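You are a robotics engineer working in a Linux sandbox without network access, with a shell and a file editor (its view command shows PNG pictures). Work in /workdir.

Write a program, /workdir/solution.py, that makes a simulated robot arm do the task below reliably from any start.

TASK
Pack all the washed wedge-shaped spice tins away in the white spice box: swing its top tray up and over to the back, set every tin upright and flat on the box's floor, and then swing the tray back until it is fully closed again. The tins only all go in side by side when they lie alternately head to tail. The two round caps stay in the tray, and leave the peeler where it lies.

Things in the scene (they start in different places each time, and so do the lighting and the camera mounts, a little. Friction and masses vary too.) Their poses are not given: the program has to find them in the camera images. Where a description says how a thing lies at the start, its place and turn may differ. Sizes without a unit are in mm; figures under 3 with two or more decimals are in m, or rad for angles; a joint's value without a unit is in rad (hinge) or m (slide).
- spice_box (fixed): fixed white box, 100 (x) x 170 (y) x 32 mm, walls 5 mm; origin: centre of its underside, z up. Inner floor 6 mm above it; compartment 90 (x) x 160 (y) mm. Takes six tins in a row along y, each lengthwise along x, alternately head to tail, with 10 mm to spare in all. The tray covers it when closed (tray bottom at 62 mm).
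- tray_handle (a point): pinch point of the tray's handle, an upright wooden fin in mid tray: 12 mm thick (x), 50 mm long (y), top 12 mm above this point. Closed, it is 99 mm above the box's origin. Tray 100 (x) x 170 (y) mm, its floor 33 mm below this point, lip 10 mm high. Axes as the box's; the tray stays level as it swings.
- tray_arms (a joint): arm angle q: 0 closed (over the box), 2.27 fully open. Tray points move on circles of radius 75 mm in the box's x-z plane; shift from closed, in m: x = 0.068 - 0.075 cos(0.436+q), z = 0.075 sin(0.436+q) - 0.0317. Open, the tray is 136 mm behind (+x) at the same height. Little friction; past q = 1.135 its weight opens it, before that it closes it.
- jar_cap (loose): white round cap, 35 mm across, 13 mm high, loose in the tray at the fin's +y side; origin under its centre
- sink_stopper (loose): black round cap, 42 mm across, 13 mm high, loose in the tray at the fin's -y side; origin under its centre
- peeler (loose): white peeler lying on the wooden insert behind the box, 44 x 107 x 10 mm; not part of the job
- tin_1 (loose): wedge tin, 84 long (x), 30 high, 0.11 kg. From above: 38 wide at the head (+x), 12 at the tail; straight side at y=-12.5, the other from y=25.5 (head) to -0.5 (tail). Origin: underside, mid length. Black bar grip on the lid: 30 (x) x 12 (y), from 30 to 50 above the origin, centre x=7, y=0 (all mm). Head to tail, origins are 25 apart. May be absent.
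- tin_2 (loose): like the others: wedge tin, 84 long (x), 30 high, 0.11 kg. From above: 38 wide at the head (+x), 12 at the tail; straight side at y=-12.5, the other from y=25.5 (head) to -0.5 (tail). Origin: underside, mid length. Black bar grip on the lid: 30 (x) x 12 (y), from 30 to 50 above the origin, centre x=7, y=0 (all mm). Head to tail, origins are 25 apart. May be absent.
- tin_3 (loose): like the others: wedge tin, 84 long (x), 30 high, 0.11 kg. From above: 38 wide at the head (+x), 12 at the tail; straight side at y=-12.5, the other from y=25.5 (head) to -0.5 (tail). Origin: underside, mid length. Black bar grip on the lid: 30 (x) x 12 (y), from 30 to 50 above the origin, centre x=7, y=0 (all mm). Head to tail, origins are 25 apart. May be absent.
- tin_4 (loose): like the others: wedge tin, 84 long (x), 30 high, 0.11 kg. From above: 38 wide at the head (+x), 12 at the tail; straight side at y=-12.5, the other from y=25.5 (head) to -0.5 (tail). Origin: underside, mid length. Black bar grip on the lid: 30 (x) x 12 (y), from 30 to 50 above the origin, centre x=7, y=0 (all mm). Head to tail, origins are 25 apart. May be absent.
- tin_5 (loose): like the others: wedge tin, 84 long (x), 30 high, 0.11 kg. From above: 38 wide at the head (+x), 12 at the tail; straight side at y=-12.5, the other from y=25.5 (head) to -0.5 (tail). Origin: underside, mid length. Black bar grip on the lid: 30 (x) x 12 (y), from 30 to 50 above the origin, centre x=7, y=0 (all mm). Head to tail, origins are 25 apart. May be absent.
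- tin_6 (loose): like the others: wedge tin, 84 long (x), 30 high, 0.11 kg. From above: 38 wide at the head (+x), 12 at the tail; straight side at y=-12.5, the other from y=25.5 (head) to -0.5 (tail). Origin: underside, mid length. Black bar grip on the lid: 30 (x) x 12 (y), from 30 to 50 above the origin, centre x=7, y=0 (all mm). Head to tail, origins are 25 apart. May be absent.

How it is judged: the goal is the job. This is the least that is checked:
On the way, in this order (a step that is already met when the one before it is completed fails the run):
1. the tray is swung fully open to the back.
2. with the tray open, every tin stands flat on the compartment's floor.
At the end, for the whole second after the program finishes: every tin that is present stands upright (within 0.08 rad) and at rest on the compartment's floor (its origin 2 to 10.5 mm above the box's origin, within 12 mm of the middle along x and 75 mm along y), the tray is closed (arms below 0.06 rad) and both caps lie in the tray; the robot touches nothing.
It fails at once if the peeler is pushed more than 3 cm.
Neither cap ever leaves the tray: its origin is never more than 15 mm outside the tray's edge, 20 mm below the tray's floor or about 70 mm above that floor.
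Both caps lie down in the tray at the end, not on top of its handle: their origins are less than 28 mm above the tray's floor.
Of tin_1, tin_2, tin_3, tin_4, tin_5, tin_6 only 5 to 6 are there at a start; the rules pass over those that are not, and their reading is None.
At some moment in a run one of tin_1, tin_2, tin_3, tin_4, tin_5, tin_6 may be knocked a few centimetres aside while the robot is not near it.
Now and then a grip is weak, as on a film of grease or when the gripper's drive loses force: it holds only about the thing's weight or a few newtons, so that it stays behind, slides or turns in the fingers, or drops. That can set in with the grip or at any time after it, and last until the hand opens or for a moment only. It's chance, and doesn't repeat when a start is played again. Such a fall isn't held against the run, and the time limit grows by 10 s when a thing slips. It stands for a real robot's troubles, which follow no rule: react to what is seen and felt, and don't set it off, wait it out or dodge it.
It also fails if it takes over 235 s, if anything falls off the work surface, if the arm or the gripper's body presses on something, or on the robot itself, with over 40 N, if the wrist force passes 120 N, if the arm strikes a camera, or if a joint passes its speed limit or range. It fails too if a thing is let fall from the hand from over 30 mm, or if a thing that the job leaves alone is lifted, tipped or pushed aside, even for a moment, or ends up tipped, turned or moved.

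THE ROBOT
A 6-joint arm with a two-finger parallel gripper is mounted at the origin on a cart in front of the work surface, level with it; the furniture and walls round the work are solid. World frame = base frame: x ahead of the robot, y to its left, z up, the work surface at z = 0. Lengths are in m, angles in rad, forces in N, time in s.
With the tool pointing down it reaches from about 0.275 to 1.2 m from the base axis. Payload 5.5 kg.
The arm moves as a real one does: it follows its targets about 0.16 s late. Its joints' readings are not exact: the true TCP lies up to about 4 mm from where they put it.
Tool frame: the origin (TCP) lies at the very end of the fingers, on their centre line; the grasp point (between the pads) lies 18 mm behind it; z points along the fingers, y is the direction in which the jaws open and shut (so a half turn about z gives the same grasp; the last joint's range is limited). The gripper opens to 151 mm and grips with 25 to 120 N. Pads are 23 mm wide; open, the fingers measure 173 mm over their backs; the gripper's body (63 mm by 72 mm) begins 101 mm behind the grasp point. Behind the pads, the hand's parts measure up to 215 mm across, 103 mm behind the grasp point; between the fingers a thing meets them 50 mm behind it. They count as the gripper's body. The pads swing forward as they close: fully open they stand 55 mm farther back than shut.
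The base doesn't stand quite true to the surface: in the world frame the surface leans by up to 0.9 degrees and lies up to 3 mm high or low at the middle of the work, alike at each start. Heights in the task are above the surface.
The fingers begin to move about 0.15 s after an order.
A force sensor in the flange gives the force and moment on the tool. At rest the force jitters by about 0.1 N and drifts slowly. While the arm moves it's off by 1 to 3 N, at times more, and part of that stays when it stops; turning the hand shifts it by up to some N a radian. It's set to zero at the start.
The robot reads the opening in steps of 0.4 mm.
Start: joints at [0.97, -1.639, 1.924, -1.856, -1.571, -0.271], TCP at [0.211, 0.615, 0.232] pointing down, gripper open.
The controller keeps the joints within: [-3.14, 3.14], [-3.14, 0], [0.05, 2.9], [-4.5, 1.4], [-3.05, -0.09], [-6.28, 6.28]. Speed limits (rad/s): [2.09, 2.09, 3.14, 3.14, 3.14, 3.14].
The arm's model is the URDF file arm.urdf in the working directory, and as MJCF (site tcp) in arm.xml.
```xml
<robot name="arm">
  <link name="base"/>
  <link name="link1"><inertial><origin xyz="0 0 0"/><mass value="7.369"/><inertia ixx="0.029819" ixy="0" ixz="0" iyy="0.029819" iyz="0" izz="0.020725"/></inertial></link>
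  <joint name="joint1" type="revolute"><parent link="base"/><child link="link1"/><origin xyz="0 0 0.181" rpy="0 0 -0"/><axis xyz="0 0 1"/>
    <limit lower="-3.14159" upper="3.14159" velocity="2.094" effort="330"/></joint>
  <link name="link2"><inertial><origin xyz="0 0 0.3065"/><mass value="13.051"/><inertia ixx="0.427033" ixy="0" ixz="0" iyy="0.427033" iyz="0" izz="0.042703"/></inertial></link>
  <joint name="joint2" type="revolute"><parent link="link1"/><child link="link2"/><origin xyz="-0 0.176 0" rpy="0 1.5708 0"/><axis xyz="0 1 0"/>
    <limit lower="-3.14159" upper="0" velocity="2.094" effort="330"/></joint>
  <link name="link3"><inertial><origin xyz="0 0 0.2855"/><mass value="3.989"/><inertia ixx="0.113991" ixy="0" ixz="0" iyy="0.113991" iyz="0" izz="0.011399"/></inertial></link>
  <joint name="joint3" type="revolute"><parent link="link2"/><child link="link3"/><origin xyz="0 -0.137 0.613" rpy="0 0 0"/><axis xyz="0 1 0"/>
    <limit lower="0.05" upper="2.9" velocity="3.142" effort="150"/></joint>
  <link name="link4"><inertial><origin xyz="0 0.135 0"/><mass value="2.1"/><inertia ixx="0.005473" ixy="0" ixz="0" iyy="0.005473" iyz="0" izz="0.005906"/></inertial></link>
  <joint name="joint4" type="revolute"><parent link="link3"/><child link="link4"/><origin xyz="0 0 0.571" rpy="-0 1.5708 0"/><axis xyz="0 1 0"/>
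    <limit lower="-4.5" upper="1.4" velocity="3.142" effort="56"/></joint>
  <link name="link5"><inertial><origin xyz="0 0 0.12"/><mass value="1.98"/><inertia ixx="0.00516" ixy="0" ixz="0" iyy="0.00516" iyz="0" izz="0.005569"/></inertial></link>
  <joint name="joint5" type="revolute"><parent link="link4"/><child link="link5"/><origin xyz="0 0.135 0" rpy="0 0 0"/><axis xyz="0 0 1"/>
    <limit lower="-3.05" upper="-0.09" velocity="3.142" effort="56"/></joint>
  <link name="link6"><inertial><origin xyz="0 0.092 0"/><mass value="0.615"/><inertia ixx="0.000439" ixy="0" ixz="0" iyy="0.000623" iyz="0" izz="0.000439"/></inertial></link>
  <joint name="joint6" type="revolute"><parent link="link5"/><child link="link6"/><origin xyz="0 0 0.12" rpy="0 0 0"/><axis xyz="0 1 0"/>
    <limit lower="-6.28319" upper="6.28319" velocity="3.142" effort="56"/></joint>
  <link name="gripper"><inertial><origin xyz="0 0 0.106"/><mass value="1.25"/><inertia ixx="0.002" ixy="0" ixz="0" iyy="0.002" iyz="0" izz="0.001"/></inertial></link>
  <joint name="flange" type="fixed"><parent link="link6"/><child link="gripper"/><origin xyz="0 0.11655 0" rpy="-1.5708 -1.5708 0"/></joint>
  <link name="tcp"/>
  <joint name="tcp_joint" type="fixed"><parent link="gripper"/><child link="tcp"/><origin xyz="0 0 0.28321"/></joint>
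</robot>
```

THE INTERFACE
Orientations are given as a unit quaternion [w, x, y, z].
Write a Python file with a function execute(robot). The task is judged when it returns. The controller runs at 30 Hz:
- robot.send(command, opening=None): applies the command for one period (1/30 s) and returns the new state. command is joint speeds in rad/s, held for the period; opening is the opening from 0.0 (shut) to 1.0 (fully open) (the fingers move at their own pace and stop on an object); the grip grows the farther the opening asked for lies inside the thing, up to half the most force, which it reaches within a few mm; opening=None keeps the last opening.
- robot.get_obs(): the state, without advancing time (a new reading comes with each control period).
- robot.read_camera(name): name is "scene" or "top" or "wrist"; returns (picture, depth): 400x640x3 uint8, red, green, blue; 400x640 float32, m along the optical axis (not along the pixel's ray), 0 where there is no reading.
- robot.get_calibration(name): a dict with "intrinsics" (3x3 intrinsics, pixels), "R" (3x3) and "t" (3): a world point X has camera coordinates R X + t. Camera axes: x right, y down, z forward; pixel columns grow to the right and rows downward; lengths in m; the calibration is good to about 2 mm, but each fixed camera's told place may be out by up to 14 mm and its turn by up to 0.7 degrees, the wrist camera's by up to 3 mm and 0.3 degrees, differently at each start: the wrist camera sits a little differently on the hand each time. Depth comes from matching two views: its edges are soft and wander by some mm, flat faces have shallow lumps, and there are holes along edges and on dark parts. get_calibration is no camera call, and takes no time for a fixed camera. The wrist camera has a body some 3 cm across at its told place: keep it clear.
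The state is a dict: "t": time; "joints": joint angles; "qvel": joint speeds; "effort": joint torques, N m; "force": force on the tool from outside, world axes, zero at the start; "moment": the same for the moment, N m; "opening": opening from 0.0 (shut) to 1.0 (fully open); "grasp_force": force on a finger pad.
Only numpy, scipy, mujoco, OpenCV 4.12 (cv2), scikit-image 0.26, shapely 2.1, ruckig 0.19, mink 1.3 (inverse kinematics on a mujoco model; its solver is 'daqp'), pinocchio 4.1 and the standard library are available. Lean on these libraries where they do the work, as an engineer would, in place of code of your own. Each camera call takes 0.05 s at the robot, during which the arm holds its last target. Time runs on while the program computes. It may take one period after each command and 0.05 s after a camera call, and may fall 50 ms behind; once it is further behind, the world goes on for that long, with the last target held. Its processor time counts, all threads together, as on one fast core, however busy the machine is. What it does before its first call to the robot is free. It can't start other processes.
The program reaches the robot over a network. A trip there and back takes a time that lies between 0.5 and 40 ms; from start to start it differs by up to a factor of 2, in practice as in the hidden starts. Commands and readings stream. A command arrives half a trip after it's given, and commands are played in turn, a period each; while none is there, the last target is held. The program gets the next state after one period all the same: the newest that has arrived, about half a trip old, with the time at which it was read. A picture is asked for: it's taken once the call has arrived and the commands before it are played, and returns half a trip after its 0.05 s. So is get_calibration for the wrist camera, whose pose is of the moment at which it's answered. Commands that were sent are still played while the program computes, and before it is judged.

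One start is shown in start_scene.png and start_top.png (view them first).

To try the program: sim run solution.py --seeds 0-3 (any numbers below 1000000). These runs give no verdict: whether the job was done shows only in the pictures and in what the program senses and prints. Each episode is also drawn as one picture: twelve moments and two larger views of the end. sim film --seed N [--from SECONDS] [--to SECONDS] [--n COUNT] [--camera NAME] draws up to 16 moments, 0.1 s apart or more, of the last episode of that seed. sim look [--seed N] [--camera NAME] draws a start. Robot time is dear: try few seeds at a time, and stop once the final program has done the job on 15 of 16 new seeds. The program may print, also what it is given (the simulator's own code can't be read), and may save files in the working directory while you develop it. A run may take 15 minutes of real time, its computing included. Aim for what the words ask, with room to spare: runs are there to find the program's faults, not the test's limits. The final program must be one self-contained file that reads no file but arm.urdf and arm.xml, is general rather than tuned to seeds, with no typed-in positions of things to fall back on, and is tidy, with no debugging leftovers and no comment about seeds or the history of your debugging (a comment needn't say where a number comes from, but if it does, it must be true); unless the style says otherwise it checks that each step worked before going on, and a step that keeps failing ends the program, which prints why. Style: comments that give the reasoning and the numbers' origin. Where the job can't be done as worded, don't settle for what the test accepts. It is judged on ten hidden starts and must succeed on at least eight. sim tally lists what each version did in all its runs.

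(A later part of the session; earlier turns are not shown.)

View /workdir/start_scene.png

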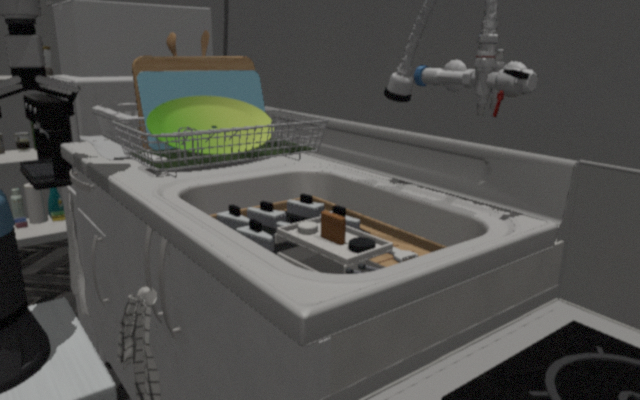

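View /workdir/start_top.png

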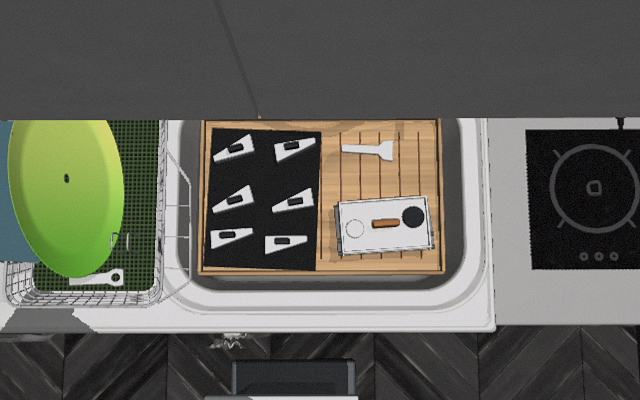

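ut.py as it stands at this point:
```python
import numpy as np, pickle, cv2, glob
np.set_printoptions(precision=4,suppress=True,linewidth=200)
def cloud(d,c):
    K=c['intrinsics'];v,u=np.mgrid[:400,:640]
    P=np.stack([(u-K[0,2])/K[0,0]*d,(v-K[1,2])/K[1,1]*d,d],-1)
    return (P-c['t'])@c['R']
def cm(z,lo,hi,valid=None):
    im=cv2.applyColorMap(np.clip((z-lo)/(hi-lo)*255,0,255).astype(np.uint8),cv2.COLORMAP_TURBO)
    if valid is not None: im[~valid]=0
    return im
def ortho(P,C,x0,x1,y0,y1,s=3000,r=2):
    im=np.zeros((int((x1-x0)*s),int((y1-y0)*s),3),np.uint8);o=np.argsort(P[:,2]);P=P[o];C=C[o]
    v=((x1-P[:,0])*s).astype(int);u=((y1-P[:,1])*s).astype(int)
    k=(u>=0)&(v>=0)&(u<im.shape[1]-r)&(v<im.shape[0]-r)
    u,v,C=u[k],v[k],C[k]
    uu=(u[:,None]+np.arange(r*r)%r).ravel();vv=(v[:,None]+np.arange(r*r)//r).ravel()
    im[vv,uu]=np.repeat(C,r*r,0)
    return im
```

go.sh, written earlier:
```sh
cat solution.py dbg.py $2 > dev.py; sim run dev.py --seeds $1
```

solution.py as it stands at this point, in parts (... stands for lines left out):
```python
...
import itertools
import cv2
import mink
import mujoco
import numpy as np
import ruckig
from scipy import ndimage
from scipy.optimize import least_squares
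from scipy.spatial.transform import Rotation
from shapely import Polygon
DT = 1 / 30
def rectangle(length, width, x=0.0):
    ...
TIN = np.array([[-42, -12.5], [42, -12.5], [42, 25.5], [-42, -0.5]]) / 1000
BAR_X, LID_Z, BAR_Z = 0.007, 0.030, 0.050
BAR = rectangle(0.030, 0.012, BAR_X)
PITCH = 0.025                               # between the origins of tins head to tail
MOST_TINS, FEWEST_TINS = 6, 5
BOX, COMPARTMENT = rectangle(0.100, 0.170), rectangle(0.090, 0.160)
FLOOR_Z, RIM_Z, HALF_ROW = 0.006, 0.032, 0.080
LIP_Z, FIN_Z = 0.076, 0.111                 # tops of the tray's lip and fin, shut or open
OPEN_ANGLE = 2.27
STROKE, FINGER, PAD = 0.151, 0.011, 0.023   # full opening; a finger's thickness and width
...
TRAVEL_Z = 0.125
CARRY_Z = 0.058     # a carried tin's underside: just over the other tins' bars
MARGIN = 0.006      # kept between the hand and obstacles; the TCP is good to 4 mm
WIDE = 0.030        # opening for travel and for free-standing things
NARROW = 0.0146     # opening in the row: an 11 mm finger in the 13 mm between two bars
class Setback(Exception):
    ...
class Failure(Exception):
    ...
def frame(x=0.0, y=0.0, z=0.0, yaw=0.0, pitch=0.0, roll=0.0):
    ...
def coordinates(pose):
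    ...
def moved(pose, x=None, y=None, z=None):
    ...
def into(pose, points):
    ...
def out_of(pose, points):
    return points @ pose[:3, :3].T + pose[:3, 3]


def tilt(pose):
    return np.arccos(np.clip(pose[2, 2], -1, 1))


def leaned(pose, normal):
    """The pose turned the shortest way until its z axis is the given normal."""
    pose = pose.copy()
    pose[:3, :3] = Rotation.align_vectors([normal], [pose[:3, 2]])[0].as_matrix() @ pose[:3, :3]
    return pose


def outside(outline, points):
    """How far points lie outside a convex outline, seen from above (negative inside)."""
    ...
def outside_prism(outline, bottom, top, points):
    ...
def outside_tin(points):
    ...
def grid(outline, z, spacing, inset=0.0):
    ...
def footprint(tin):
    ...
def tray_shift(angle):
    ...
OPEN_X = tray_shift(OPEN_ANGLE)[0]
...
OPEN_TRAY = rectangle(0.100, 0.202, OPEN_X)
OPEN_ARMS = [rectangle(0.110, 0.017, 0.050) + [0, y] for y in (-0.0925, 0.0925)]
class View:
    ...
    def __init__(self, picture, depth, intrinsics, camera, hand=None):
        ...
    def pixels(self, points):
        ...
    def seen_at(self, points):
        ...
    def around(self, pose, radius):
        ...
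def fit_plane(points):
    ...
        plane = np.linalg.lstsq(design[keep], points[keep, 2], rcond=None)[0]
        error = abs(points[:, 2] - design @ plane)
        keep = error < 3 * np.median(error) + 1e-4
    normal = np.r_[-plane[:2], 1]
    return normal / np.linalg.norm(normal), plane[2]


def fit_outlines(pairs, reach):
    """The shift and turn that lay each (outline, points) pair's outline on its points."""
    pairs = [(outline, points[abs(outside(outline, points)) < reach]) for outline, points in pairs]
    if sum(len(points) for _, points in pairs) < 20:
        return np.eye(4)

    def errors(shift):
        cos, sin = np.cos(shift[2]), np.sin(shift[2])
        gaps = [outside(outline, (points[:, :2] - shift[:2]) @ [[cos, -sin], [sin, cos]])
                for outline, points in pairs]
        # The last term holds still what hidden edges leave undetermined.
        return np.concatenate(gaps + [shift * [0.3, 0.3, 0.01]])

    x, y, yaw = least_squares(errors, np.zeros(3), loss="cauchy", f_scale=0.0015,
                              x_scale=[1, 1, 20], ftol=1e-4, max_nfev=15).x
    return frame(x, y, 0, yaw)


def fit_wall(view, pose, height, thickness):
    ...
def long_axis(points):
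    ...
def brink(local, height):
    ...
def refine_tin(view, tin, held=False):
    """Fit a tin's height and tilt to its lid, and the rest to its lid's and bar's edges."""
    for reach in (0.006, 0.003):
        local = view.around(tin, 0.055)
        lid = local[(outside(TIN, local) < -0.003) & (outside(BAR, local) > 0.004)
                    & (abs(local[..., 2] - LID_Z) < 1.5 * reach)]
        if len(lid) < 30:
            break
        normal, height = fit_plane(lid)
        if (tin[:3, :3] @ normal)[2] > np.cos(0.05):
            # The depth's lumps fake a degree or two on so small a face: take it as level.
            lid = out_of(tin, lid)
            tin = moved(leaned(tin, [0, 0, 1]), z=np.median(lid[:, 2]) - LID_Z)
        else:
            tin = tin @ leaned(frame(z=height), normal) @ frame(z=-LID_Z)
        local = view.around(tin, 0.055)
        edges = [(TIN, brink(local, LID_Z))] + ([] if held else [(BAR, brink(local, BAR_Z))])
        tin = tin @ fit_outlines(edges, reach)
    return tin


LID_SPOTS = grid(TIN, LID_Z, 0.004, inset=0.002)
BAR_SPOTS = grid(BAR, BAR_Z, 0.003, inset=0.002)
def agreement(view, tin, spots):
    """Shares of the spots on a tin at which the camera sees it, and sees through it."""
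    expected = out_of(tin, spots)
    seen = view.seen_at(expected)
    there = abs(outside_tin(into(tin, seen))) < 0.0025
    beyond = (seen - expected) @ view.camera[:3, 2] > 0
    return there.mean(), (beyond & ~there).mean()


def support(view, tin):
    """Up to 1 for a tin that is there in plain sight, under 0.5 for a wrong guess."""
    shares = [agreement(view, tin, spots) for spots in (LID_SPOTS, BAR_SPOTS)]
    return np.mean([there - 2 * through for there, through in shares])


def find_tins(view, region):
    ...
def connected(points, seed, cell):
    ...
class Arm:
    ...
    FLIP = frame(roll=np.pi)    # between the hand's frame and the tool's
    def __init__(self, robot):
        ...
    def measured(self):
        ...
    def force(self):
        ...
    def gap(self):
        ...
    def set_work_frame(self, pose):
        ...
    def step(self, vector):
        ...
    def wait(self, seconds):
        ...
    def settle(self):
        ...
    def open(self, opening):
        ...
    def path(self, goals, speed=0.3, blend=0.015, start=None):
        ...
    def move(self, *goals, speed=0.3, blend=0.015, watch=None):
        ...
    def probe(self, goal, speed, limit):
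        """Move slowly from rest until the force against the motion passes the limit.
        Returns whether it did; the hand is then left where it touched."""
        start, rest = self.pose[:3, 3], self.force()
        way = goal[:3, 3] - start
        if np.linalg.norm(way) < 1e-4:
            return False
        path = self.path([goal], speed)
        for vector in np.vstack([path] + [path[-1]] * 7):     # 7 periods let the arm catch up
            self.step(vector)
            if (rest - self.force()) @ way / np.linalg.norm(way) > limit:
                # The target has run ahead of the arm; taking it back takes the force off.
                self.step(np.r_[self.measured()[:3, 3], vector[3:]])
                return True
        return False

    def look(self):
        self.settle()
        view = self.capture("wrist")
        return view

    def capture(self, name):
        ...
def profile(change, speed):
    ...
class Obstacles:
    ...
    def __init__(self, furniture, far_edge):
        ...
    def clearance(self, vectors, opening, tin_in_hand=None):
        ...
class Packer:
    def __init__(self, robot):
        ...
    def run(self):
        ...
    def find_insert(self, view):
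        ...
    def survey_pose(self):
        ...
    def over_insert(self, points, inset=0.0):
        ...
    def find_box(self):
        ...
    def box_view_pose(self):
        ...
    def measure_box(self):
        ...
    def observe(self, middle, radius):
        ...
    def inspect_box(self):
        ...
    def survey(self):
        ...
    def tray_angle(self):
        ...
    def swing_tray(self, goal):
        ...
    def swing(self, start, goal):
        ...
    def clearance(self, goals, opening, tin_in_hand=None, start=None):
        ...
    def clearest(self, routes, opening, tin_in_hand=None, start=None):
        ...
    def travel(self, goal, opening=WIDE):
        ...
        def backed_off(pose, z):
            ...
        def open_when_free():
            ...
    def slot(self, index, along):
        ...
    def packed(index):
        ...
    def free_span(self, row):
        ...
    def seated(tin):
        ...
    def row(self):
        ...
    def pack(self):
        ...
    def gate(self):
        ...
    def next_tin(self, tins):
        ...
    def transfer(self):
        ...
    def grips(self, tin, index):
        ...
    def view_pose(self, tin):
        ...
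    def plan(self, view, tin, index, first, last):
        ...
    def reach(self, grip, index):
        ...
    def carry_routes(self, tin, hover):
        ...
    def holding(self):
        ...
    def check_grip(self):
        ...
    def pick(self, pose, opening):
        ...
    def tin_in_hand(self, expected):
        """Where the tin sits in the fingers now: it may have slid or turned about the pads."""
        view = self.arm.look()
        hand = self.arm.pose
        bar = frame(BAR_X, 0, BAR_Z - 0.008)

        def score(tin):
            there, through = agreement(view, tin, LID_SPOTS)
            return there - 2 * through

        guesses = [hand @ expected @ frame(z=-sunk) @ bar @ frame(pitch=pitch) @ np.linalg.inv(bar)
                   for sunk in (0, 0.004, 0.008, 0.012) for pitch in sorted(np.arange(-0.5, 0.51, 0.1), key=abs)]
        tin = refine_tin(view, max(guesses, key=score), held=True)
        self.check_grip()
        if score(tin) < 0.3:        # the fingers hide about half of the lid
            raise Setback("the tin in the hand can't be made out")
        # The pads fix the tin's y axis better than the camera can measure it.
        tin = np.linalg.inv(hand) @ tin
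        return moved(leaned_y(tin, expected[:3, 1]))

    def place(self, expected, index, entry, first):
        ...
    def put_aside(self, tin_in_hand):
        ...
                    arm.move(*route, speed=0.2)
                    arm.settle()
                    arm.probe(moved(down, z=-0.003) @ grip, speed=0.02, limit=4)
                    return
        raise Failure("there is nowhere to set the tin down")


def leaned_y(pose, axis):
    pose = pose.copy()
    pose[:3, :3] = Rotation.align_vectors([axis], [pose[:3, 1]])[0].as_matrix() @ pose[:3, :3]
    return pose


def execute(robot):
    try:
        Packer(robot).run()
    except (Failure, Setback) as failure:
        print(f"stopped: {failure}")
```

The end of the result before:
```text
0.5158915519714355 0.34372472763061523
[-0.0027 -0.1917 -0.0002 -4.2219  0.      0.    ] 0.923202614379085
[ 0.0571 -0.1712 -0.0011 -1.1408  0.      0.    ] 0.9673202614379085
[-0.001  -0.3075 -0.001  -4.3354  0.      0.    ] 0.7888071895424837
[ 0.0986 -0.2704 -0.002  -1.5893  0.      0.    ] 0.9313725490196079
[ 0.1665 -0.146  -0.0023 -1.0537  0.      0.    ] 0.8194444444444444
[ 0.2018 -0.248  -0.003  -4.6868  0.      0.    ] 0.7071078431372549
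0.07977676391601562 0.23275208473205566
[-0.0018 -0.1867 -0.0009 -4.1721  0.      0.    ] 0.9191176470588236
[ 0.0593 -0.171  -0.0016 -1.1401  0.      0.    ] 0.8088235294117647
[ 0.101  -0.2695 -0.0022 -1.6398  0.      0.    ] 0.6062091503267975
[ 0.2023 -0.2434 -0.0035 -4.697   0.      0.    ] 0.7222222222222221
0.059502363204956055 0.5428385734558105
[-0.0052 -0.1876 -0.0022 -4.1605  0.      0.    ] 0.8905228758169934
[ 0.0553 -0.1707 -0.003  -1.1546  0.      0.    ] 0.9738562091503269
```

```bash
cd /workdir; time bash go.sh 0
```

```text
seed 0: ran (135.05 s, 2.53 s of it while the program computed)
  peaks (forces smoothed over 0.04 s; joint_speed as a share of its limit): {'wrist_N': 27.52, 'joint_speed': 0.82}
  printed:
        probe 15.8 True left [-0.1  0.  -5.5] dF [-2.3  0.5  6.9]
    found the box and 6 tins
      16.1 find_box ('(507.1 44.5 87.4 | -9.4 0.6 0.2)', array([ 1.7198,  0.4267, -1.4804]), '(68.0 -121.7 0.0 | 9.4 0.0 0.0)', array([0.3069, 0.4819]), ['(201.2 -247.5 3.0 | -269.9 0.0 0.0)', '(58.6 -175.8 3.0 | -67.1 0.0 0.0)', '(-2.6 -189.5 2.8 | -234.9 0.0 0.0)', '(166.1 -144.8 3.5 | -56.8 0.0 0.0)', '(98.6 -273.6 2.6 | -93.3 0.0 0.0)', '(1.4 -305.9 2.0 | -240.7 0.0 0.0)'], 4947)
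      24.9 tray_angle 2.27
      26.8 measure_box (506.6 44.7 87.4 | -9.6 0.6 0.2)
      28.6 observe (58.8 -173.4 0.1 | -66.4 0.0 0.0)0.83 (-1.5 -189.4 0.2 | -239.5 0.0 0.0)0.98
      28.6 plan grip (7.0 0.0 33.5 | 0.0 0.0 0.0) open 30.0 legs 3 entry -43.0 span -67.5 54.5
        probe 31.0 False left [0. 0. 0.] dF [-0.2 -0.8  0.3]
      34.3 tin_in_hand (0.5 -1.4 -0.4 | 0.0 0.0 0.0) gap 11.0 F 16
        probe 36.7 False left [0. 0. 0.] dF [-0.5 -0.1  0.4]
        probe 37.3 False left [0. 0. 0.] dF [ 0.4 -0.6  0. ]
        probe 37.8 True left [ 0.   0.  -1.3] dF [-0.7  0.2  2.8]
      41.7 observe (-2.0 43.2 5.5 | -181.2 0.0 0.0)0.98
      43.5 observe (60.1 -173.5 -0.2 | -66.1 0.0 0.0)0.86
      43.5 plan grip (7.0 -0.0 33.5 | -180.0 0.0 0.0) open 30.0 legs 3 entry -11.7 span -17.7 67.5
        probe 45.9 False left [ 0.  0. -0.] dF [0.  0.4 0.2]
        probe 53.3 True left [-0.1  0.1 -3.3] dF [-8.1  3.9 29.8]
    54 s: the tin in the hand can't be made out
      55.1 observe (59.7 -171.7 -0.1 | -64.3 0.0 0.0)0.95
      55.1 plan grip (7.0 -0.0 33.5 | -180.0 0.0 0.0) open 30.0 legs 3 entry -11.7 span -17.7 67.5
        probe 57.5 False left [ 0.  0. -0.] dF [0.2 0.5 0. ]
        probe 64.7 True left [ 0.1 -0.  -3.6] dF [-6.7  3.2 24.3]
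    65 s: the tin in the hand can't be made out
      66.5 observe (60.3 -172.4 -0.1 | -65.0 0.0 0.0)0.92
      66.5 plan grip (7.0 -0.0 33.5 | -180.0 0.0 0.0) open 30.0 legs 3 entry -11.7 span -17.7 67.5
        probe 68.8 False left [ 0.  0. -0.] dF [-0.6  0.3 -0.1]
        probe 76.1 True left [ 0.1 -0.1 -3.6] dF [-6.5  3.1 24.4]
    77 s: the tin in the hand can't be made out
      77.9 observe (60.5 -172.3 -0.2 | -65.7 0.0 0.0)0.91
      77.9 plan grip (7.0 -0.0 33.5 | -180.0 0.0 0.0) open 30.0 legs 3 entry -11.7 span -17.7 67.5
        probe 80.2 False left [ 0.  0. -0.] dF [-0.1  0.1 -0.3]
        probe 87.6 True left [-0.2  0.1 -3.4] dF [-9.   4.  30.4]
    88 s: the tin in the hand can't be made out
      89.4 observe (61.0 -172.1 -0.1 | -66.1 0.0 0.0)0.99
      89.4 plan grip (7.0 -0.0 33.5 | -180.0 0.0 0.0) open 30.0 legs 3 entry -11.7 span -17.7 67.5
        probe 91.7 False left [0. 0. 0.] dF [0.5 0.1 0.3]
        probe 99.1 True left [ 0.1 -0.  -3.7] dF [-6.8  2.3 25.2]
    99 s: the tin in the hand can't be made out
      100.8 observe (60.8 -171.5 -0.1 | -65.7 0.0 0.0)0.98
      100.8 plan grip (7.0 -0.0 33.5 | -180.0 0.0 0.0) open 30.0 legs 3 entry -11.7 span -17.7 67.5
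        probe 103.2 False left [ 0.  0. -0.] dF [ 0.  -0.2 -0.2]
        probe 110.5 True left [ 0.1 -0.1 -3.6] dF [-6.5  3.  24.7]
    111 s: the tin in the hand can't be made out
      112.3 observe (60.4 -170.7 -0.1 | -63.6 0.0 0.0)0.99
      112.3 plan grip (7.0 -0.0 33.5 | -180.0 0.0 0.0) open 30.0 legs 3 entry -11.7 span -17.7 67.5
        probe 114.7 False left [ 0.  0. -0.] dF [0.2 0.3 0.1]
        probe 122.0 True left [ 0.1 -0.1 -3.7] dF [-7.5  3.6 23.7]
    122 s: the tin in the hand can't be made out
      123.8 observe (60.0 -169.5 -0.2 | -61.0 0.0 0.0)0.96
      123.8 plan grip (7.0 -0.0 33.5 | -180.0 0.0 0.0) open 30.0 legs 3 entry -11.7 span -17.7 67.5
        probe 126.1 False left [0. 0. 0.] dF [-0.8 -0.5  0.5]
        probe 133.3 True left [-0.2  0.1 -3.4] dF [-8.2  4.2 30.1]
    134 s: the tin in the hand can't be made out
    stopped: too many tries at the tins have failed
    d/r_2268188.pkl
seed 0 drawn, picture: /workdir/pics/film_5_0.png
1 run

real	4m6.890s
user	0m0.045s
sys	0m0.027s
```

```bash
cd /workdir; cat >> ut.py <<'E'
import os
def load(n=None):
    return pickle.load(open(n or max(glob.glob('d/r_*'),key=os.path.getmtime),'rb'))
def at(D,t): return min(D['S'],key=lambda s:abs(s[0]-t))[1]
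def show(D,ts,crop=(slice(40,300),slice(120,460)),f=1.5,lo=0,hi=.11):
    from solution import View
    rows=[]
    for t in ts:
        a=at(D,t);V=View(*a);z=V.points[...,2]
        rows.append(np.vstack([cv2.resize(x[crop],None,fx=f,fy=f,interpolation=0) for x in (a[0][...,::-1],cm(np.nan_to_num(z),lo,hi,np.isfinite(z)))]))
    cv2.imwrite('pics/a.png',np.hstack(rows))
E
cat > a9.py <<'E'
from ut import *
D=load();print([round(s[0],1) for s in D['S']]);show(D,[34.3,41.7,49.5]);L=D['L']
for a,b,s in ((30.8,34.5,4),(45.8,50,4),(52.6,53.8,1)):print(L[(L[:,0]>a)&(L[:,0]<b)][::s][:,[0,1,2,3,4,7,8,9,10,11,14]])
E
python3 a9.py
```

View /workdir/pics/a.png

```text
[0.0, 7.2, 9.4, 12.3, 24.9, 26.8, 28.6, 34.3, 41.7, 43.5, 49.1, 55.1, 60.7, 66.5, 72.0, 77.9, 83.5, 89.4, 95.0, 100.8, 106.4, 112.3, 118.0, 123.8, 129.3]
[[30.8083 -0.0051 -0.1834  0.0337 -4.1794 -4.1287 -1.0531  0.1887  0.0299  0.      0.0352]
 [30.9417 -0.0051 -0.1834  0.0337 -4.1794 -4.1927 -1.5826  0.7921  0.0299  0.      0.034 ]
 [31.075  -0.0051 -0.1834  0.0337 -4.1794 -4.0483 -1.4321  0.5181  0.0299  0.      0.0338]
 [31.2083 -0.0051 -0.1834  0.0337 -4.1794 -4.0592 -1.3451  0.3858  0.0182  0.      0.0337]
 [31.3417 -0.0051 -0.1834  0.0337 -4.1794 -5.4969 -0.1825 10.0874  0.0072 62.549   0.0344]
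 [31.475  -0.0051 -0.1834  0.0337 -4.1794 -4.6626 -0.4822  9.1005  0.0072 62.4869  0.0344]
 [31.6083 -0.0051 -0.1834  0.0359 -4.1794 -3.8503 -1.1114 -0.4668  0.011  15.8264  0.0339]
 [31.7417 -0.0051 -0.1834  0.0494 -4.1794 -4.2388 -0.4378 -1.7952  0.011  15.7777  0.0366]
 [31.875  -0.0051 -0.1834  0.0707 -4.1794 -4.7418 -0.446  -2.1371  0.011  15.7761  0.0486]
 [32.0083 -0.0051 -0.1831  0.0871 -4.1745 -4.7849 -0.5635 -0.2329  0.011  15.7834  0.0678]
 [32.1417 -0.0052 -0.1807  0.0915 -4.1216 -5.0303 -1.2288  0.8738  0.011  15.7911  0.0837]
 [32.275  -0.0054 -0.1749  0.0915 -3.9986 -4.1842 -2.1712 -1.6963  0.011  15.7889  0.09  ]
 [32.4083 -0.0058 -0.1659  0.0915 -3.8059 -4.7852 -1.7603 -1.173   0.011  15.7848  0.0912]
 [32.5417 -0.0062 -0.1551  0.0915 -3.5722 -5.4659 -3.1784 -0.0051  0.011  15.7839  0.0914]
 [32.675  -0.0066 -0.1454  0.0915 -3.3641 -6.1548 -4.4026 -0.3697  0.011  15.7832  0.0914]
 [32.8083 -0.0068 -0.1385  0.0915 -3.2235 -5.9663 -5.4596 -0.3502  0.011  15.7826  0.0914]
 [32.9417 -0.007  -0.1283  0.0915 -3.1533 -6.1905 -7.0021 -1.7043  0.011  15.7831  0.0914]
 [33.075  -0.007  -0.1078  0.0915 -3.1416 -5.4294 -7.2306 -0.891   0.011  15.6207  0.0914]
 [33.2083 -0.007  -0.0819  0.0915 -3.1416 -4.2167 -5.9498 -1.4188  0.011  15.6114  0.0914]
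 [33.3417 -0.007  -0.0558  0.0915 -3.1416 -4.9881 -7.5362 -0.2343  0.011  15.6082  0.0915]
 [33.475  -0.007  -0.0297  0.0915 -3.1416 -6.2823 -5.866  -0.4943  0.011  15.6088  0.0914]
 [33.6083 -0.007  -0.0036  0.0915 -3.1416 -4.8279 -5.942  -0.5885  0.011  15.6084  0.0915]
 [33.7417 -0.007   0.0218  0.0915 -3.1416 -5.1066 -7.3292 -2.0796  0.011  15.6089  0.0915]
 [33.875  -0.007   0.0387  0.0915 -3.1416 -4.7279 -6.8242 -0.2012  0.011  15.6091  0.0914]
 [34.0083 -0.007   0.043   0.0915 -3.1416 -5.9219 -5.7433  0.3891  0.011  15.6093  0.0914]
 [34.1417 -0.007   0.043   0.0915 -3.1416 -5.7504 -6.6202 -0.8037  0.011  15.6088  0.0914]
 [34.275  -0.007   0.043   0.0915 -3.1416 -5.8542 -6.8777 -0.9519  0.011  15.6081  0.0914]
 [34.4583 -0.007   0.043   0.0913 -3.1416 -5.7495 -6.9463 -0.9258  0.011  15.6088  0.0914]]
[[45.8333  0.0629 -0.1799  0.0333 -4.2956 -3.3081 -0.7205  0.2898  0.0299  0.      0.0336]
 [45.9667  0.0629 -0.1799  0.0333 -4.2956 -3.5067 -0.512   0.3693  0.0299  0.      0.0334]
 [46.1     0.0629 -0.1799  0.0333 -4.2956 -3.7459 -0.5249  0.4202  0.0182  0.      0.0334]
 [46.2333  0.0629 -0.1799  0.0333 -4.2956 -5.3739  0.1463  8.6599  0.0072 62.2162  0.0339]
 [46.3667  0.0629 -0.1799  0.0333 -4.2956 -5.174   0.1628  8.5436  0.0072 62.2051  0.0339]
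 [46.5     0.0629 -0.1799  0.0356 -4.2956 -3.4831 -0.9196  3.9148  0.0072 61.6366  0.034 ]
 [46.6333  0.0629 -0.1799  0.0491 -4.2956 -2.88   -0.6256 -2.6534  0.0072 61.3081  0.0362]
 [46.7667  0.0629 -0.1799  0.0706 -4.2956 -4.45   -0.1382 -1.4045  0.0072 61.3127  0.0483]
 [46.9     0.0627 -0.1797  0.0871 -4.2907 -3.1101  0.1164 -0.8213  0.0072 61.3264  0.0676]
 [47.0333  0.0601 -0.1777  0.0915 -4.2382 -3.5087 -1.137  -0.5978  0.0072 61.3345  0.0836]
 [47.1667  0.0542 -0.1729  0.0915 -4.1158 -3.2682 -1.5247 -0.9417  0.0072 61.326   0.09  ]
 [47.3     0.0449 -0.1654  0.0915 -3.9237 -2.9024 -1.5613 -0.9522  0.0072 61.3214  0.0912]
 [47.4333  0.0335 -0.1563  0.0915 -3.6888 -3.4842 -2.3816 -1.1185  0.0072 61.3219  0.0914]
 [47.5667  0.0224 -0.1474  0.0915 -3.4592 -4.9558 -3.3657 -1.9242  0.0072 61.3248  0.0915]
 [47.7     0.0139 -0.1406  0.0915 -3.2843 -6.2436 -4.504  -1.7552  0.0072 61.3237  0.0914]
 [47.8333  0.0088 -0.1342  0.0915 -3.1794 -5.7253 -4.1989 -1.828   0.0072 61.3255  0.0914]
 [47.9667  0.0071 -0.1191  0.0915 -3.143  -5.0136 -6.3574 -1.0179  0.0072 61.3284  0.0914]
 [48.1     0.007  -0.0945  0.0915 -3.1416 -5.5761 -7.4438 -3.0621  0.0072 61.3292  0.0914]
 [48.2333  0.007  -0.0682  0.0915 -3.1416 -6.524  -8.2534 -2.0134  0.0072 61.3274  0.0914]
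 [48.3667  0.007  -0.0419  0.0915 -3.1416 -5.3875 -6.6925 -1.7011  0.0072 61.3268  0.0914]
 [48.5     0.007  -0.0158  0.0915 -3.1416 -6.8502 -6.9953 -0.5175  0.0072 61.3259  0.0914]
 [48.6333  0.007   0.0043  0.0915 -3.1416 -4.8223 -8.4664 -0.8827  0.0072 61.3261  0.0914]
 [48.7667  0.007   0.0114  0.0915 -3.1416 -5.976  -6.0724 -2.4574  0.0072 61.3301  0.0914]
 [48.9     0.007   0.0117  0.0915 -3.1416 -5.9623 -6.2419 -1.4696  0.0072 61.33    0.0914]
 [49.0333  0.007   0.0117  0.0915 -3.1416 -5.6669 -6.7468 -1.0149  0.0072 61.3287  0.0915]
 [49.325   0.007   0.0117  0.0915 -3.1416 -6.3176 -6.7183 -1.0573  0.0072 61.3291  0.0914]
 [49.4583  0.007   0.0108  0.0915 -3.1416 -6.1529 -6.7809 -1.1731  0.0072 61.3289  0.0914]
 [49.5917  0.007   0.0004  0.0915 -3.1416 -6.1731 -4.586  -0.8534  0.0072 61.3289  0.0914]
 [49.725   0.007  -0.0222  0.0915 -3.1416 -6.1762 -5.7332 -0.0529  0.0072 61.3305  0.0914]
 [49.8583  0.007  -0.0485  0.0915 -3.1416 -6.1172 -5.2524 -1.6674  0.0072 61.3311  0.0914]
 [49.9917  0.007  -0.0748  0.0915 -3.1416 -5.4315 -5.5071 -2.1154  0.0072 61.3318  0.0914]]
[[ 52.625    0.0629  -0.1799   0.043   -4.2956  -3.1361  -0.8459  -1.0771   0.0072  61.3414   0.0458]
 [ 52.6583   0.0629  -0.1799   0.0423  -4.2956  -3.0831  -0.5179  -1.6562   0.0072  61.3415   0.0452]
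 [ 52.6917   0.0629  -0.1799   0.0417  -4.2956  -2.8257  -0.6467  -1.3715   0.0072  61.3415   0.0445]
 [ 52.725    0.0629  -0.1799   0.041   -4.2956  -3.4511  -0.3548  -1.7112   0.0072  61.3415   0.0439]
 [ 52.7583   0.0629  -0.1799   0.0404  -4.2956  -3.114   -0.3619  -1.3362   0.0072  61.3412   0.0432]
 [ 52.7917   0.0629  -0.1799   0.0397  -4.2956  -2.9414  -0.3238  -1.3744   0.0072  61.3415   0.0426]
 [ 52.825    0.0629  -0.1799   0.0391  -4.2956  -2.7301  -0.9209  -1.2499   0.0072  61.3416   0.0419]
 [ 52.8583   0.0629  -0.1799   0.0384  -4.2956  -2.7235  -0.5668  -0.9997   0.0072  61.3416   0.0413]
 [ 52.8917   0.0629  -0.1799   0.0378  -4.2956  -3.2617  -1.0164  -0.4745   0.0072  61.3415   0.0406]
 [ 52.925    0.0629  -0.1799   0.0371  -4.2956  -3.1442  -1.1199  -0.8694   0.0072  61.3415   0.04  ]
 [ 52.9583   0.0629  -0.1799   0.0365  -4.2956  -3.2872  -0.9555  -0.5358   0.0072  61.3419   0.0393]
 [ 52.9917   0.0629  -0.1799   0.0358  -4.2956  -3.4145  -0.588   -0.7707   0.0072  61.3414   0.0387]
 [ 53.025    0.0629  -0.1799   0.0352  -4.2956  -3.3487  -0.8065  -1.0696   0.0072  61.3415   0.038 ]
 [ 53.0583   0.0629  -0.1799   0.0345  -4.2956  -3.3405  -0.7611  -0.8967   0.0072  61.3415   0.0374]
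 [ 53.0917   0.0629  -0.1799   0.0339  -4.2956  -3.7189  -0.5354  -1.0974   0.0072  61.3412   0.0368]
 [ 53.125    0.0629  -0.1799   0.0332  -4.2956  -3.6549  -0.5589  -0.7972   0.0072  61.3414   0.0361]
 [ 53.1583   0.0629  -0.1799   0.0326  -4.2956  -3.3006  -0.5557  -0.4208   0.0072  61.3415   0.0354]
 [ 53.1917   0.0629  -0.1799   0.0319  -4.2956  -3.0778  -0.7464  -0.5933   0.0072  61.3411   0.0347]
 [ 53.225    0.0629  -0.1799   0.0313  -4.2956  -2.7572  -0.8762  -0.6265   0.0072  61.4045   0.0342]
 [ 53.2583   0.0629  -0.1799   0.0308  -4.2956 -10.852    2.272   21.6633   0.0072  64.7809   0.0338]
 [ 53.2917   0.063   -0.18     0.0338  -4.2956 -11.7855   2.9971  28.4836   0.0072  65.7879   0.0338]
 [ 53.325    0.063   -0.18     0.0338  -4.2956 -11.7187   3.3224  28.6988   0.0072  65.8492   0.0338]
 [ 53.3583   0.063   -0.18     0.0338  -4.2956  -7.9754   1.4957  16.7149   0.0072  64.0343   0.0339]
 [ 53.3917   0.063   -0.18     0.0338  -4.2956  -3.3391  -0.6232   7.0688   0.0072  62.6866   0.0339]
 [ 53.425    0.063   -0.18     0.0338  -4.2956  -2.135   -0.7394   3.7322   0.0072  62.0789   0.034 ]
 [ 53.4583   0.063   -0.18     0.0338  -4.2956  -3.3433  -0.7378   0.0212   0.0091  43.3445   0.034 ]
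 [ 53.4917   0.063   -0.18     0.0338  -4.2956  -4.2042  -0.6743  -0.0383   0.0132   0.       0.0338]
 [ 53.525    0.063   -0.18     0.0338  -4.2956  -3.3836  -0.8009   0.2676   0.0144   0.       0.0338]
 [ 53.5583   0.063   -0.18     0.0338  -4.2956  -3.2778  -0.8151   0.1318   0.0148   0.       0.0338]
 [ 53.5917   0.063   -0.18     0.0338  -4.2956  -3.3665  -0.7091   0.1609   0.0148   0.       0.0338]
 [ 53.625    0.063   -0.18     0.0338  -4.2956  -3.3283  -0.7113   0.2058   0.0148   0.       0.0338]
 [ 53.6583   0.063   -0.18     0.0338  -4.2956  -3.2204  -0.6564   0.1411   0.0148   0.       0.0338]
 [ 53.6917   0.063   -0.18     0.0338  -4.2956  -3.3149  -0.7118   0.0315   0.0148   0.       0.0338]
 [ 53.725    0.063   -0.18     0.0339  -4.2956  -3.2533  -0.7234   0.215    0.0148   0.       0.0338]
 [ 53.7583   0.063   -0.18     0.0341  -4.2956  -3.3665  -0.7328   0.0032   0.0148   0.       0.0338]
 [ 53.7917   0.063   -0.18     0.0347  -4.2956  -3.3671  -0.6759  -0.0071   0.0148   0.       0.0339]]
```

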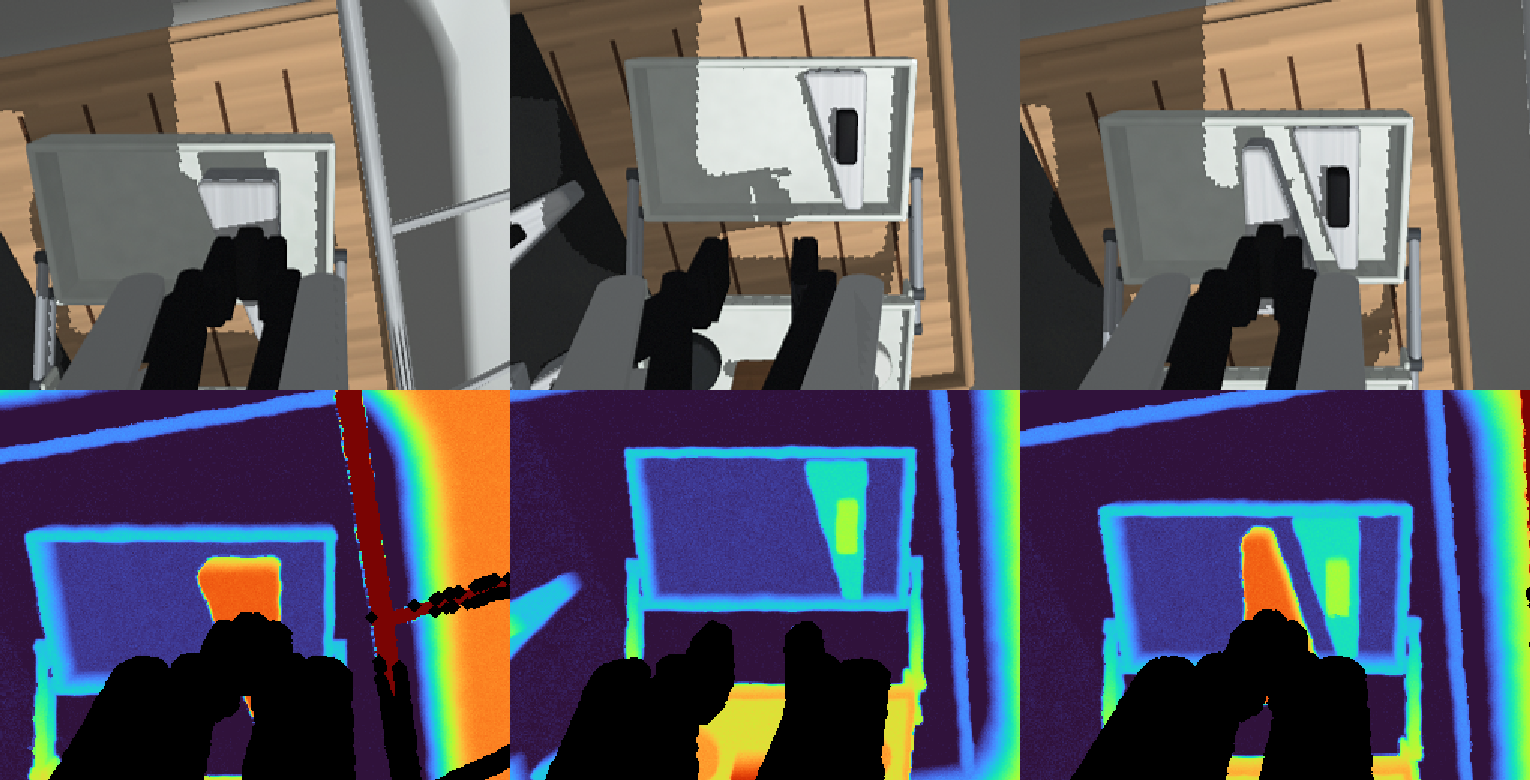

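```bash
cd /workdir; cat >> ut.py <<'E'
def overlay(a,tins,box=True,crop=(slice(60,220),slice(170,410)),f=6):
    import solution as s
    V=s.View(*a);im=cv2.resize(a[0][crop][...,::-1],None,fx=f,fy=f,interpolation=cv2.INTER_CUBIC)
    def dr(T,o,z,c):
        p=s.into(V.camera,s.out_of(T,np.c_[o,[z]*len(o)]))@V.intrinsics.T;p=(p[:,:2]/p[:,2:]-[crop[1].start,crop[0].start]+.5)*f-.5
        cv2.polylines(im,[np.rint(p).astype(np.int32)],True,c,1)
    if box:dr(np.eye(4),s.BOX,.032,(255,0,0));dr(np.eye(4),s.COMPARTMENT,.032,(255,0,0))
    for T in tins:dr(T,s.TIN,.03,(0,0,255));dr(T,s.BAR,.05,(0,255,0))
    return im
E
cat > a9.py <<'E'
from ut import *
from solution import *
D=load();a=at(D,41.7);V=View(*a);T=find_tins(V,outside(BOX,V.points)<0);o=[overlay(a,T,crop=(slice(65,200),slice(290,410)))]
for t,g in ((34.3,frame(.007,0,.0335)),(49.1,frame(.007,0,.0335,np.pi))):
    a=at(D,t);V=View(*a);T=a[4]@np.linalg.inv(g);R=refine_tin(V,T,True);print(coordinates(np.linalg.inv(T)@R))
    o.append(overlay(a,[T],crop=(slice(100,235),slice(240,330))))
cv2.imwrite('pics/a.png',np.hstack(o))
E
python3 a9.py
```

View /workdir/pics/a.png

```text
[ 0.0004 -0.0015 -0.0003  0.0404  0.0002  0.    ]
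[ 0.0007  0.0005 -0.0008 -0.0377 -0.0003 -0.    ]
```

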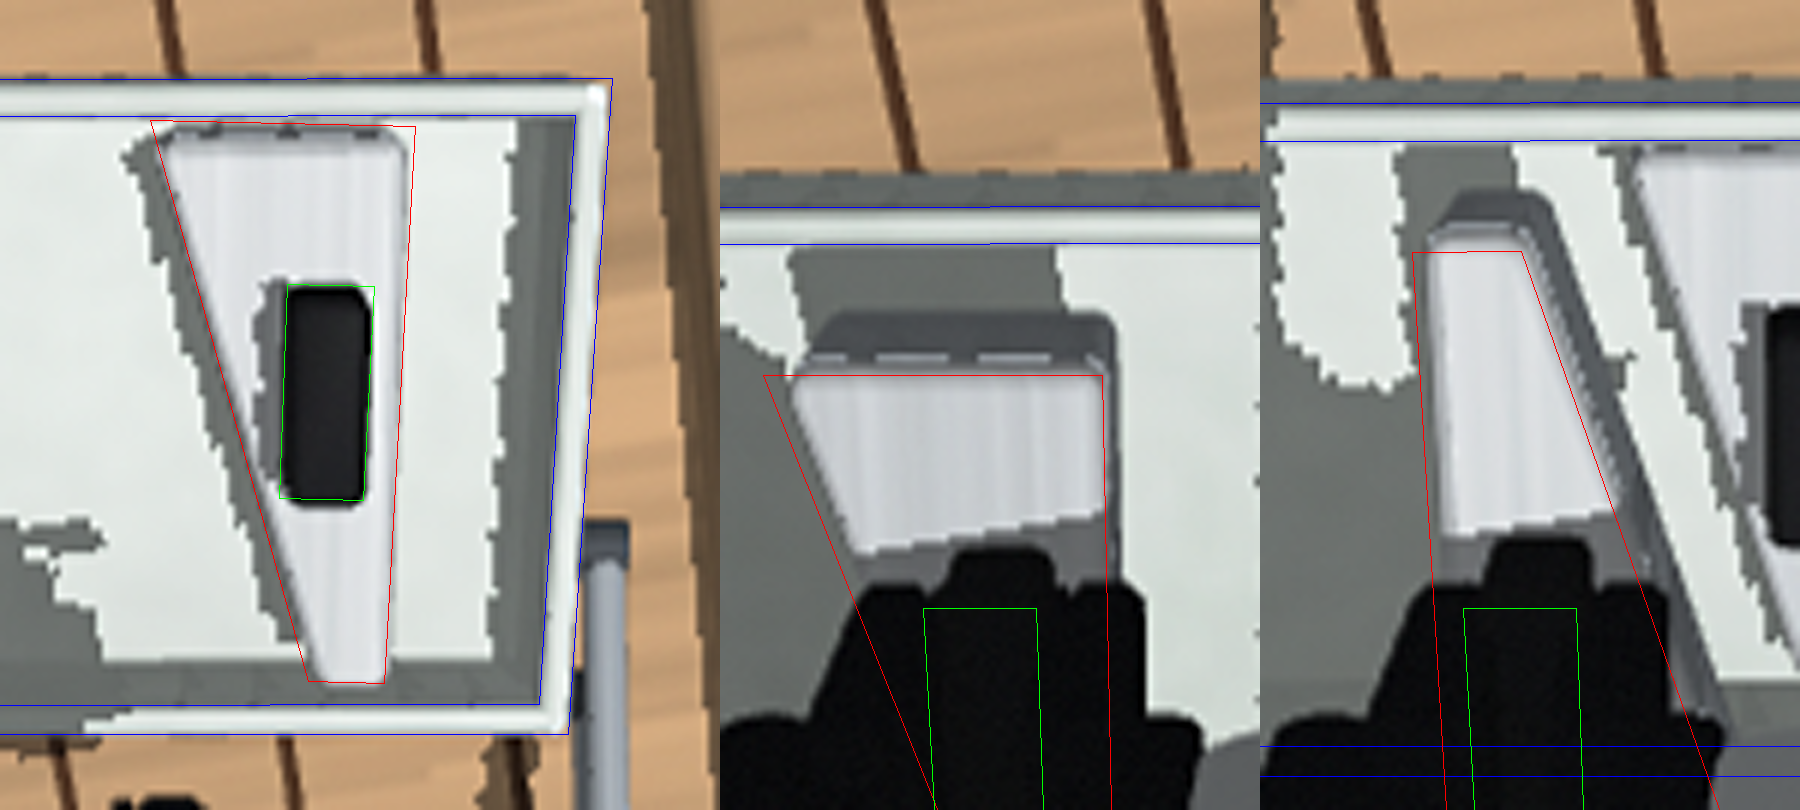

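```bash
cd /workdir; python3 - <<'E'
s=open('solution.py').read()
def rep(a,b):
    global s
    assert s.count(a)==1,(s.count(a),a); s=s.replace(a,b)
rep('''def leaned(pose, normal):
    """The pose turned the shortest way until its z axis is the given normal."""
    pose = pose.copy()
    pose[:3, :3] = Rotation.align_vectors([normal], [pose[:3, 2]])[0].as_matrix() @ pose[:3, :3]''','''def leaned(pose, direction, axis=2):
    """The pose turned the shortest way until one of its axes has the given direction."""
    pose = pose.copy()
    pose[:3, :3] = Rotation.align_vectors([direction], [pose[:3, axis]])[0].as_matrix() @ pose[:3, :3]''')
a=s.index('def leaned_y');b=s.index('def execute');s=s[:a]+s[b:]
rep('def fit_outlines(pairs, reach):','def fit_outlines(pairs, reach, turn=True):')
rep('[0.3, 0.3, 0.01]','[0.3, 0.3, 0.01 if turn else 10.0]')
rep('''        edges = [(TIN, brink(local, LID_Z))] + ([] if held else [(BAR, brink(local, BAR_Z))])
        tin = tin @ fit_outlines(edges, reach)''','''        # A held tin's bar is hidden, and the pads fix its heading better than the camera can.
        edges = [(TIN, brink(local, LID_Z))] + ([] if held else [(BAR, brink(local, BAR_Z))])
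        tin = tin @ fit_outlines(edges, reach, turn=not held)''')
rep('''    """Shares of the spots on a tin at which the camera sees it, and sees through it."""''','''    """Shares of the spots on a tin at which the camera sees it, sees through it, and
    sees anything but the hand."""''')
rep("return there.mean(), (beyond & ~there).mean()","return there.mean(), (beyond & ~there).mean(), np.isfinite(seen[:, 0]).mean()")
rep("for there, through in shares","for there, through, _ in shares")
rep('''            there, through = agreement(view, tin, LID_SPOTS)
            return there - 2 * through''','''            there, through, visible = agreement(view, tin, LID_SPOTS)
            return (there - through) / max(visible, 0.2)    # the fingers hide over half the lid''')
rep('''        if score(tin) < 0.3:        # the fingers hide about half of the lid''','''        if score(tin) < 0.5:''')
rep('''        # The pads fix the tin's y axis better than the camera can measure it.
        tin = np.linalg.inv(hand) @ tin
        return moved(leaned_y(tin, expected[:3, 1]))''','''        return leaned(np.linalg.inv(hand) @ tin, expected[:3, 1], axis=1)''')
rep('''        way = goal[:3, 3] - start
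        if np.linalg.norm(way) < 1e-4:
            return False
''','''        way = goal[:3, 3] - start
        way /= np.linalg.norm(way) + 1e-9
''')
rep("@ way / np.linalg.norm(way) > limit","@ way > limit")
rep("self.step(np.r_[self.measured()[:3, 3], vector[3:]])","self.step(np.r_[self.measured()[:3, 3] - way * speed * DT / 2, vector[3:]])")
rep('''        self.settle()
        view = self.capture("wrist")
        return view''','''        self.settle()
        return self.capture("wrist")''')
open('solution.py','w').write(s)
E
time bash go.sh 0
```

```text
seed 0: ran (128.69 s, 3.91 s of it while the program computed)
  peaks (forces smoothed over 0.04 s; joint_speed as a share of its limit): {'wrist_N': 14.82, 'joint_speed': 0.82}
  printed:
        probe 16.0 True left [-0.1  0.  -5.7] dF [-3.6  1.2  8.5]
    found the box and 6 tins
      16.4 find_box ('(507.2 44.4 87.5 | -9.4 0.6 0.2)', array([ 1.7506,  0.4802, -1.3369]), '(67.9 -121.6 0.0 | 9.4 0.0 0.0)', array([0.3071, 0.4823]), ['(166.1 -144.8 3.4 | -57.6 0.0 0.0)', '(199.9 -247.3 3.0 | -273.1 0.0 0.0)', '(58.5 -175.4 2.9 | -68.0 0.0 0.0)', '(-4.3 -191.0 2.7 | -240.5 0.0 0.0)', '(98.2 -274.7 2.5 | -95.6 0.0 0.0)', '(-6.8 -290.6 1.9 | -69.4 0.0 0.0)'], 4932)
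      25.3 tray_angle 2.27
      27.3 measure_box (506.5 44.6 87.5 | -9.5 0.6 0.2)
      29.1 observe (58.4 -172.3 0.1 | -65.1 0.0 0.0)0.97 (-1.5 -189.6 0.3 | -240.2 0.0 0.0)0.96
      29.1 plan grip (7.0 0.0 33.5 | 0.0 0.0 0.0) open 30.0 legs 3 entry -43.0 span -67.5 54.5
        probe 31.4 False left [ 0.  0. -0.] dF [-0.4  0.2  0.2]
      34.8 tin_in_hand (0.6 -0.7 -1.1 | 0.0 0.0 0.0) gap 7.2 F 61
        probe 37.2 False left [0. 0. 0.] dF [ 0.3 -0.2 -0. ]
        probe 37.9 False left [0. 0. 0.] dF [-0.5  0.  -0. ]
        probe 38.3 True left [ 0.1  0.  -1.7] dF [-1.6  0.   8.6]
      42.1 observe (-2.8 44.2 5.6 | -181.7 0.0 0.0)0.98
      44.0 observe (58.6 -171.4 -0.1 | -63.3 0.0 0.0)1.00
      44.0 plan grip (7.0 -0.0 33.5 | -180.0 0.0 0.0) open 30.0 legs 3 entry -12.7 span -18.7 67.5
        probe 46.4 False left [0. 0. 0.] dF [0.1 0.1 0.3]
      49.6 tin_in_hand (2.3 1.3 -1.0 | 0.0 0.0 0.0) gap 7.2 F 61
        probe 52.0 False left [0. 0. 0.] dF [-0.1 -0.2 -0.4]
        probe 53.5 False left [0. 0. 0.] dF [-0.3 -0.3 -0.1]
        probe 54.6 False left [0. 0. 0.] dF [ 0.6 -1.2  0.5]
        probe 55.1 True left [-0.1  0.2 -1.5] dF [-3.7 -0.4 10.3]
      58.8 observe (-2.3 66.9 5.6 | -180.0 0.0 0.0)0.99 (-3.5 43.1 5.6 | -0.7 0.0 0.0)0.98
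      61.1 observe (0.9 -302.9 0.3 | -249.3 0.0 0.0)0.88
      61.1 plan grip (7.0 0.0 33.5 | 0.0 0.0 0.0) open 30.0 legs 3 entry -11.5 span -17.5 54.5
        probe 65.3 False left [ 0.  0. -0.] dF [ 0.3  0.  -0.2]
      68.7 tin_in_hand (-3.1 -1.2 -1.0 | 0.0 0.0 0.0) gap 7.2 F 61
        probe 71.1 False left [0. 0. 0.] dF [ 0.2 -0.2  0.4]
        probe 71.6 False left [0. 0. 0.] dF [-0.1  0.   0.2]
        probe 72.6 False left [0. 0. 0.] dF [-0.2 -2.9  0.5]
        probe 73.1 True left [-0.1  0.2 -1.8] dF [-3.1  0.3  9.9]
      75.3 observe (-3.5 42.3 5.6 | -0.6 0.0 0.0)0.95 (0.3 18.5 5.7 | -180.2 0.0 0.0)0.99 (-2.3 67.0 5.6 | -180.2 0.0 0.0)1.00
      77.2 observe (169.2 -145.8 -0.7 | -56.0 0.0 0.0)0.99
      77.2 plan grip (7.0 -0.0 33.5 | -180.0 0.0 0.0) open 30.0 legs 3 entry 13.5 span 7.5 67.5
        probe 79.6 False left [ 0.  0. -0.] dF [ 0.5  0.3 -0. ]
      82.8 tin_in_hand (2.6 1.2 -0.9 | 0.0 0.0 0.0) gap 7.2 F 61
        probe 85.2 False left [0. 0. 0.] dF [ 0.1 -0.4 -0.2]
        probe 85.7 False left [0. 0. 0.] dF [-0.2 -0.4  0. ]
        probe 86.7 True left [-0.1  0.7 -0. ] dF [ 0.2 -6.4  0. ]
        probe 87.6 True left [ 0.   0.  -1.7] dF [-2.4 -0.9  8.6]
      89.7 observe (0.5 17.8 5.6 | -179.3 0.0 0.0)1.00 (-3.1 -7.4 5.6 | 0.6 0.0 0.0)0.99 (-2.7 67.2 5.6 | -180.4 0.0 0.0)1.00 (-3.2 42.7 5.6 | -0.3 0.0 0.0)1.00
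      91.9 observe (101.1 -269.2 -0.3 | -95.8 0.0 0.0)0.97
      91.9 plan grip (7.0 0.0 33.5 | 0.0 0.0 0.0) open 30.0 legs 3 entry 39.0 span 33.0 54.5
        probe 94.2 False left [ 0.  0. -0.] dF [-0.1 -0.3  0.6]
      97.5 tin_in_hand (1.0 -0.2 -8.0 | 0.0 0.0 0.0) gap 5.3 F 68
        probe 99.8 False left [0. 0. 0.] dF [-0.2 -0.3  0.3]
        probe 100.3 False left [0. 0. 0.] dF [ 0.   0.  -0.5]
        probe 101.1 True left [-0.   1.8 -0. ] dF [-0.4 -7.9  0.7]
        probe 102.0 True left [-0.1  0.  -1.8] dF [-0.7  0.1  5.7]
      104.2 observe (0.1 -32.0 5.7 | -180.1 0.0 0.0)1.00 (-2.5 67.0 5.7 | -180.2 0.0 0.0)1.00 (-3.4 -8.0 5.7 | 0.5 0.0 0.0)0.95 (0.4 18.0 5.7 | -179.5 0.0 0.0)1.00 (-2.7 42.6 5.7 | -0.2 0.0 0.0)0.98
      106.4 observe (201.9 -244.5 -0.8 | -268.7 0.0 0.0)0.98
      106.4 plan grip (7.0 -0.0 33.5 | -180.0 0.0 0.0) open 30.0 legs 3 entry 62.5 span 57.5 67.5
        probe 108.9 False left [ 0.  0. -0.] dF [ 0.1 -0.   0.1]
      112.2 tin_in_hand (1.4 1.2 -1.0 | 0.0 0.0 0.0) gap 7.2 F 62
        probe 114.4 False left [0. 0. 0.] dF [ 1.  -0.3  0.7]
        probe 114.9 True left [-0.2  0.1 -1.7] dF [-4.7 -0.3 12.5]
      117.2 observe (-3.3 42.5 5.7 | -0.4 0.0 0.0)0.96 (0.5 17.8 5.7 | -179.7 0.0 0.0)1.00 (-3.4 -8.1 5.7 | 0.9 0.0 0.0)0.98 (-0.1 -32.2 5.8 | -179.5 0.0 0.0)0.99 (-2.7 -63.3 5.7 | -0.6 0.0 0.0)0.99 (-2.5 67.3 5.6 | -180.1 0.0 0.0)0.99
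      127.2 tray_angle 0.0
    done: 6 tins packed and the tray shut at 127 s
    d/r_2271152.pkl
seed 0 drawn, picture: /workdir/pics/film_6_0.png
1 run

real	3m58.976s
user	0m0.035s
sys	0m0.020s
```

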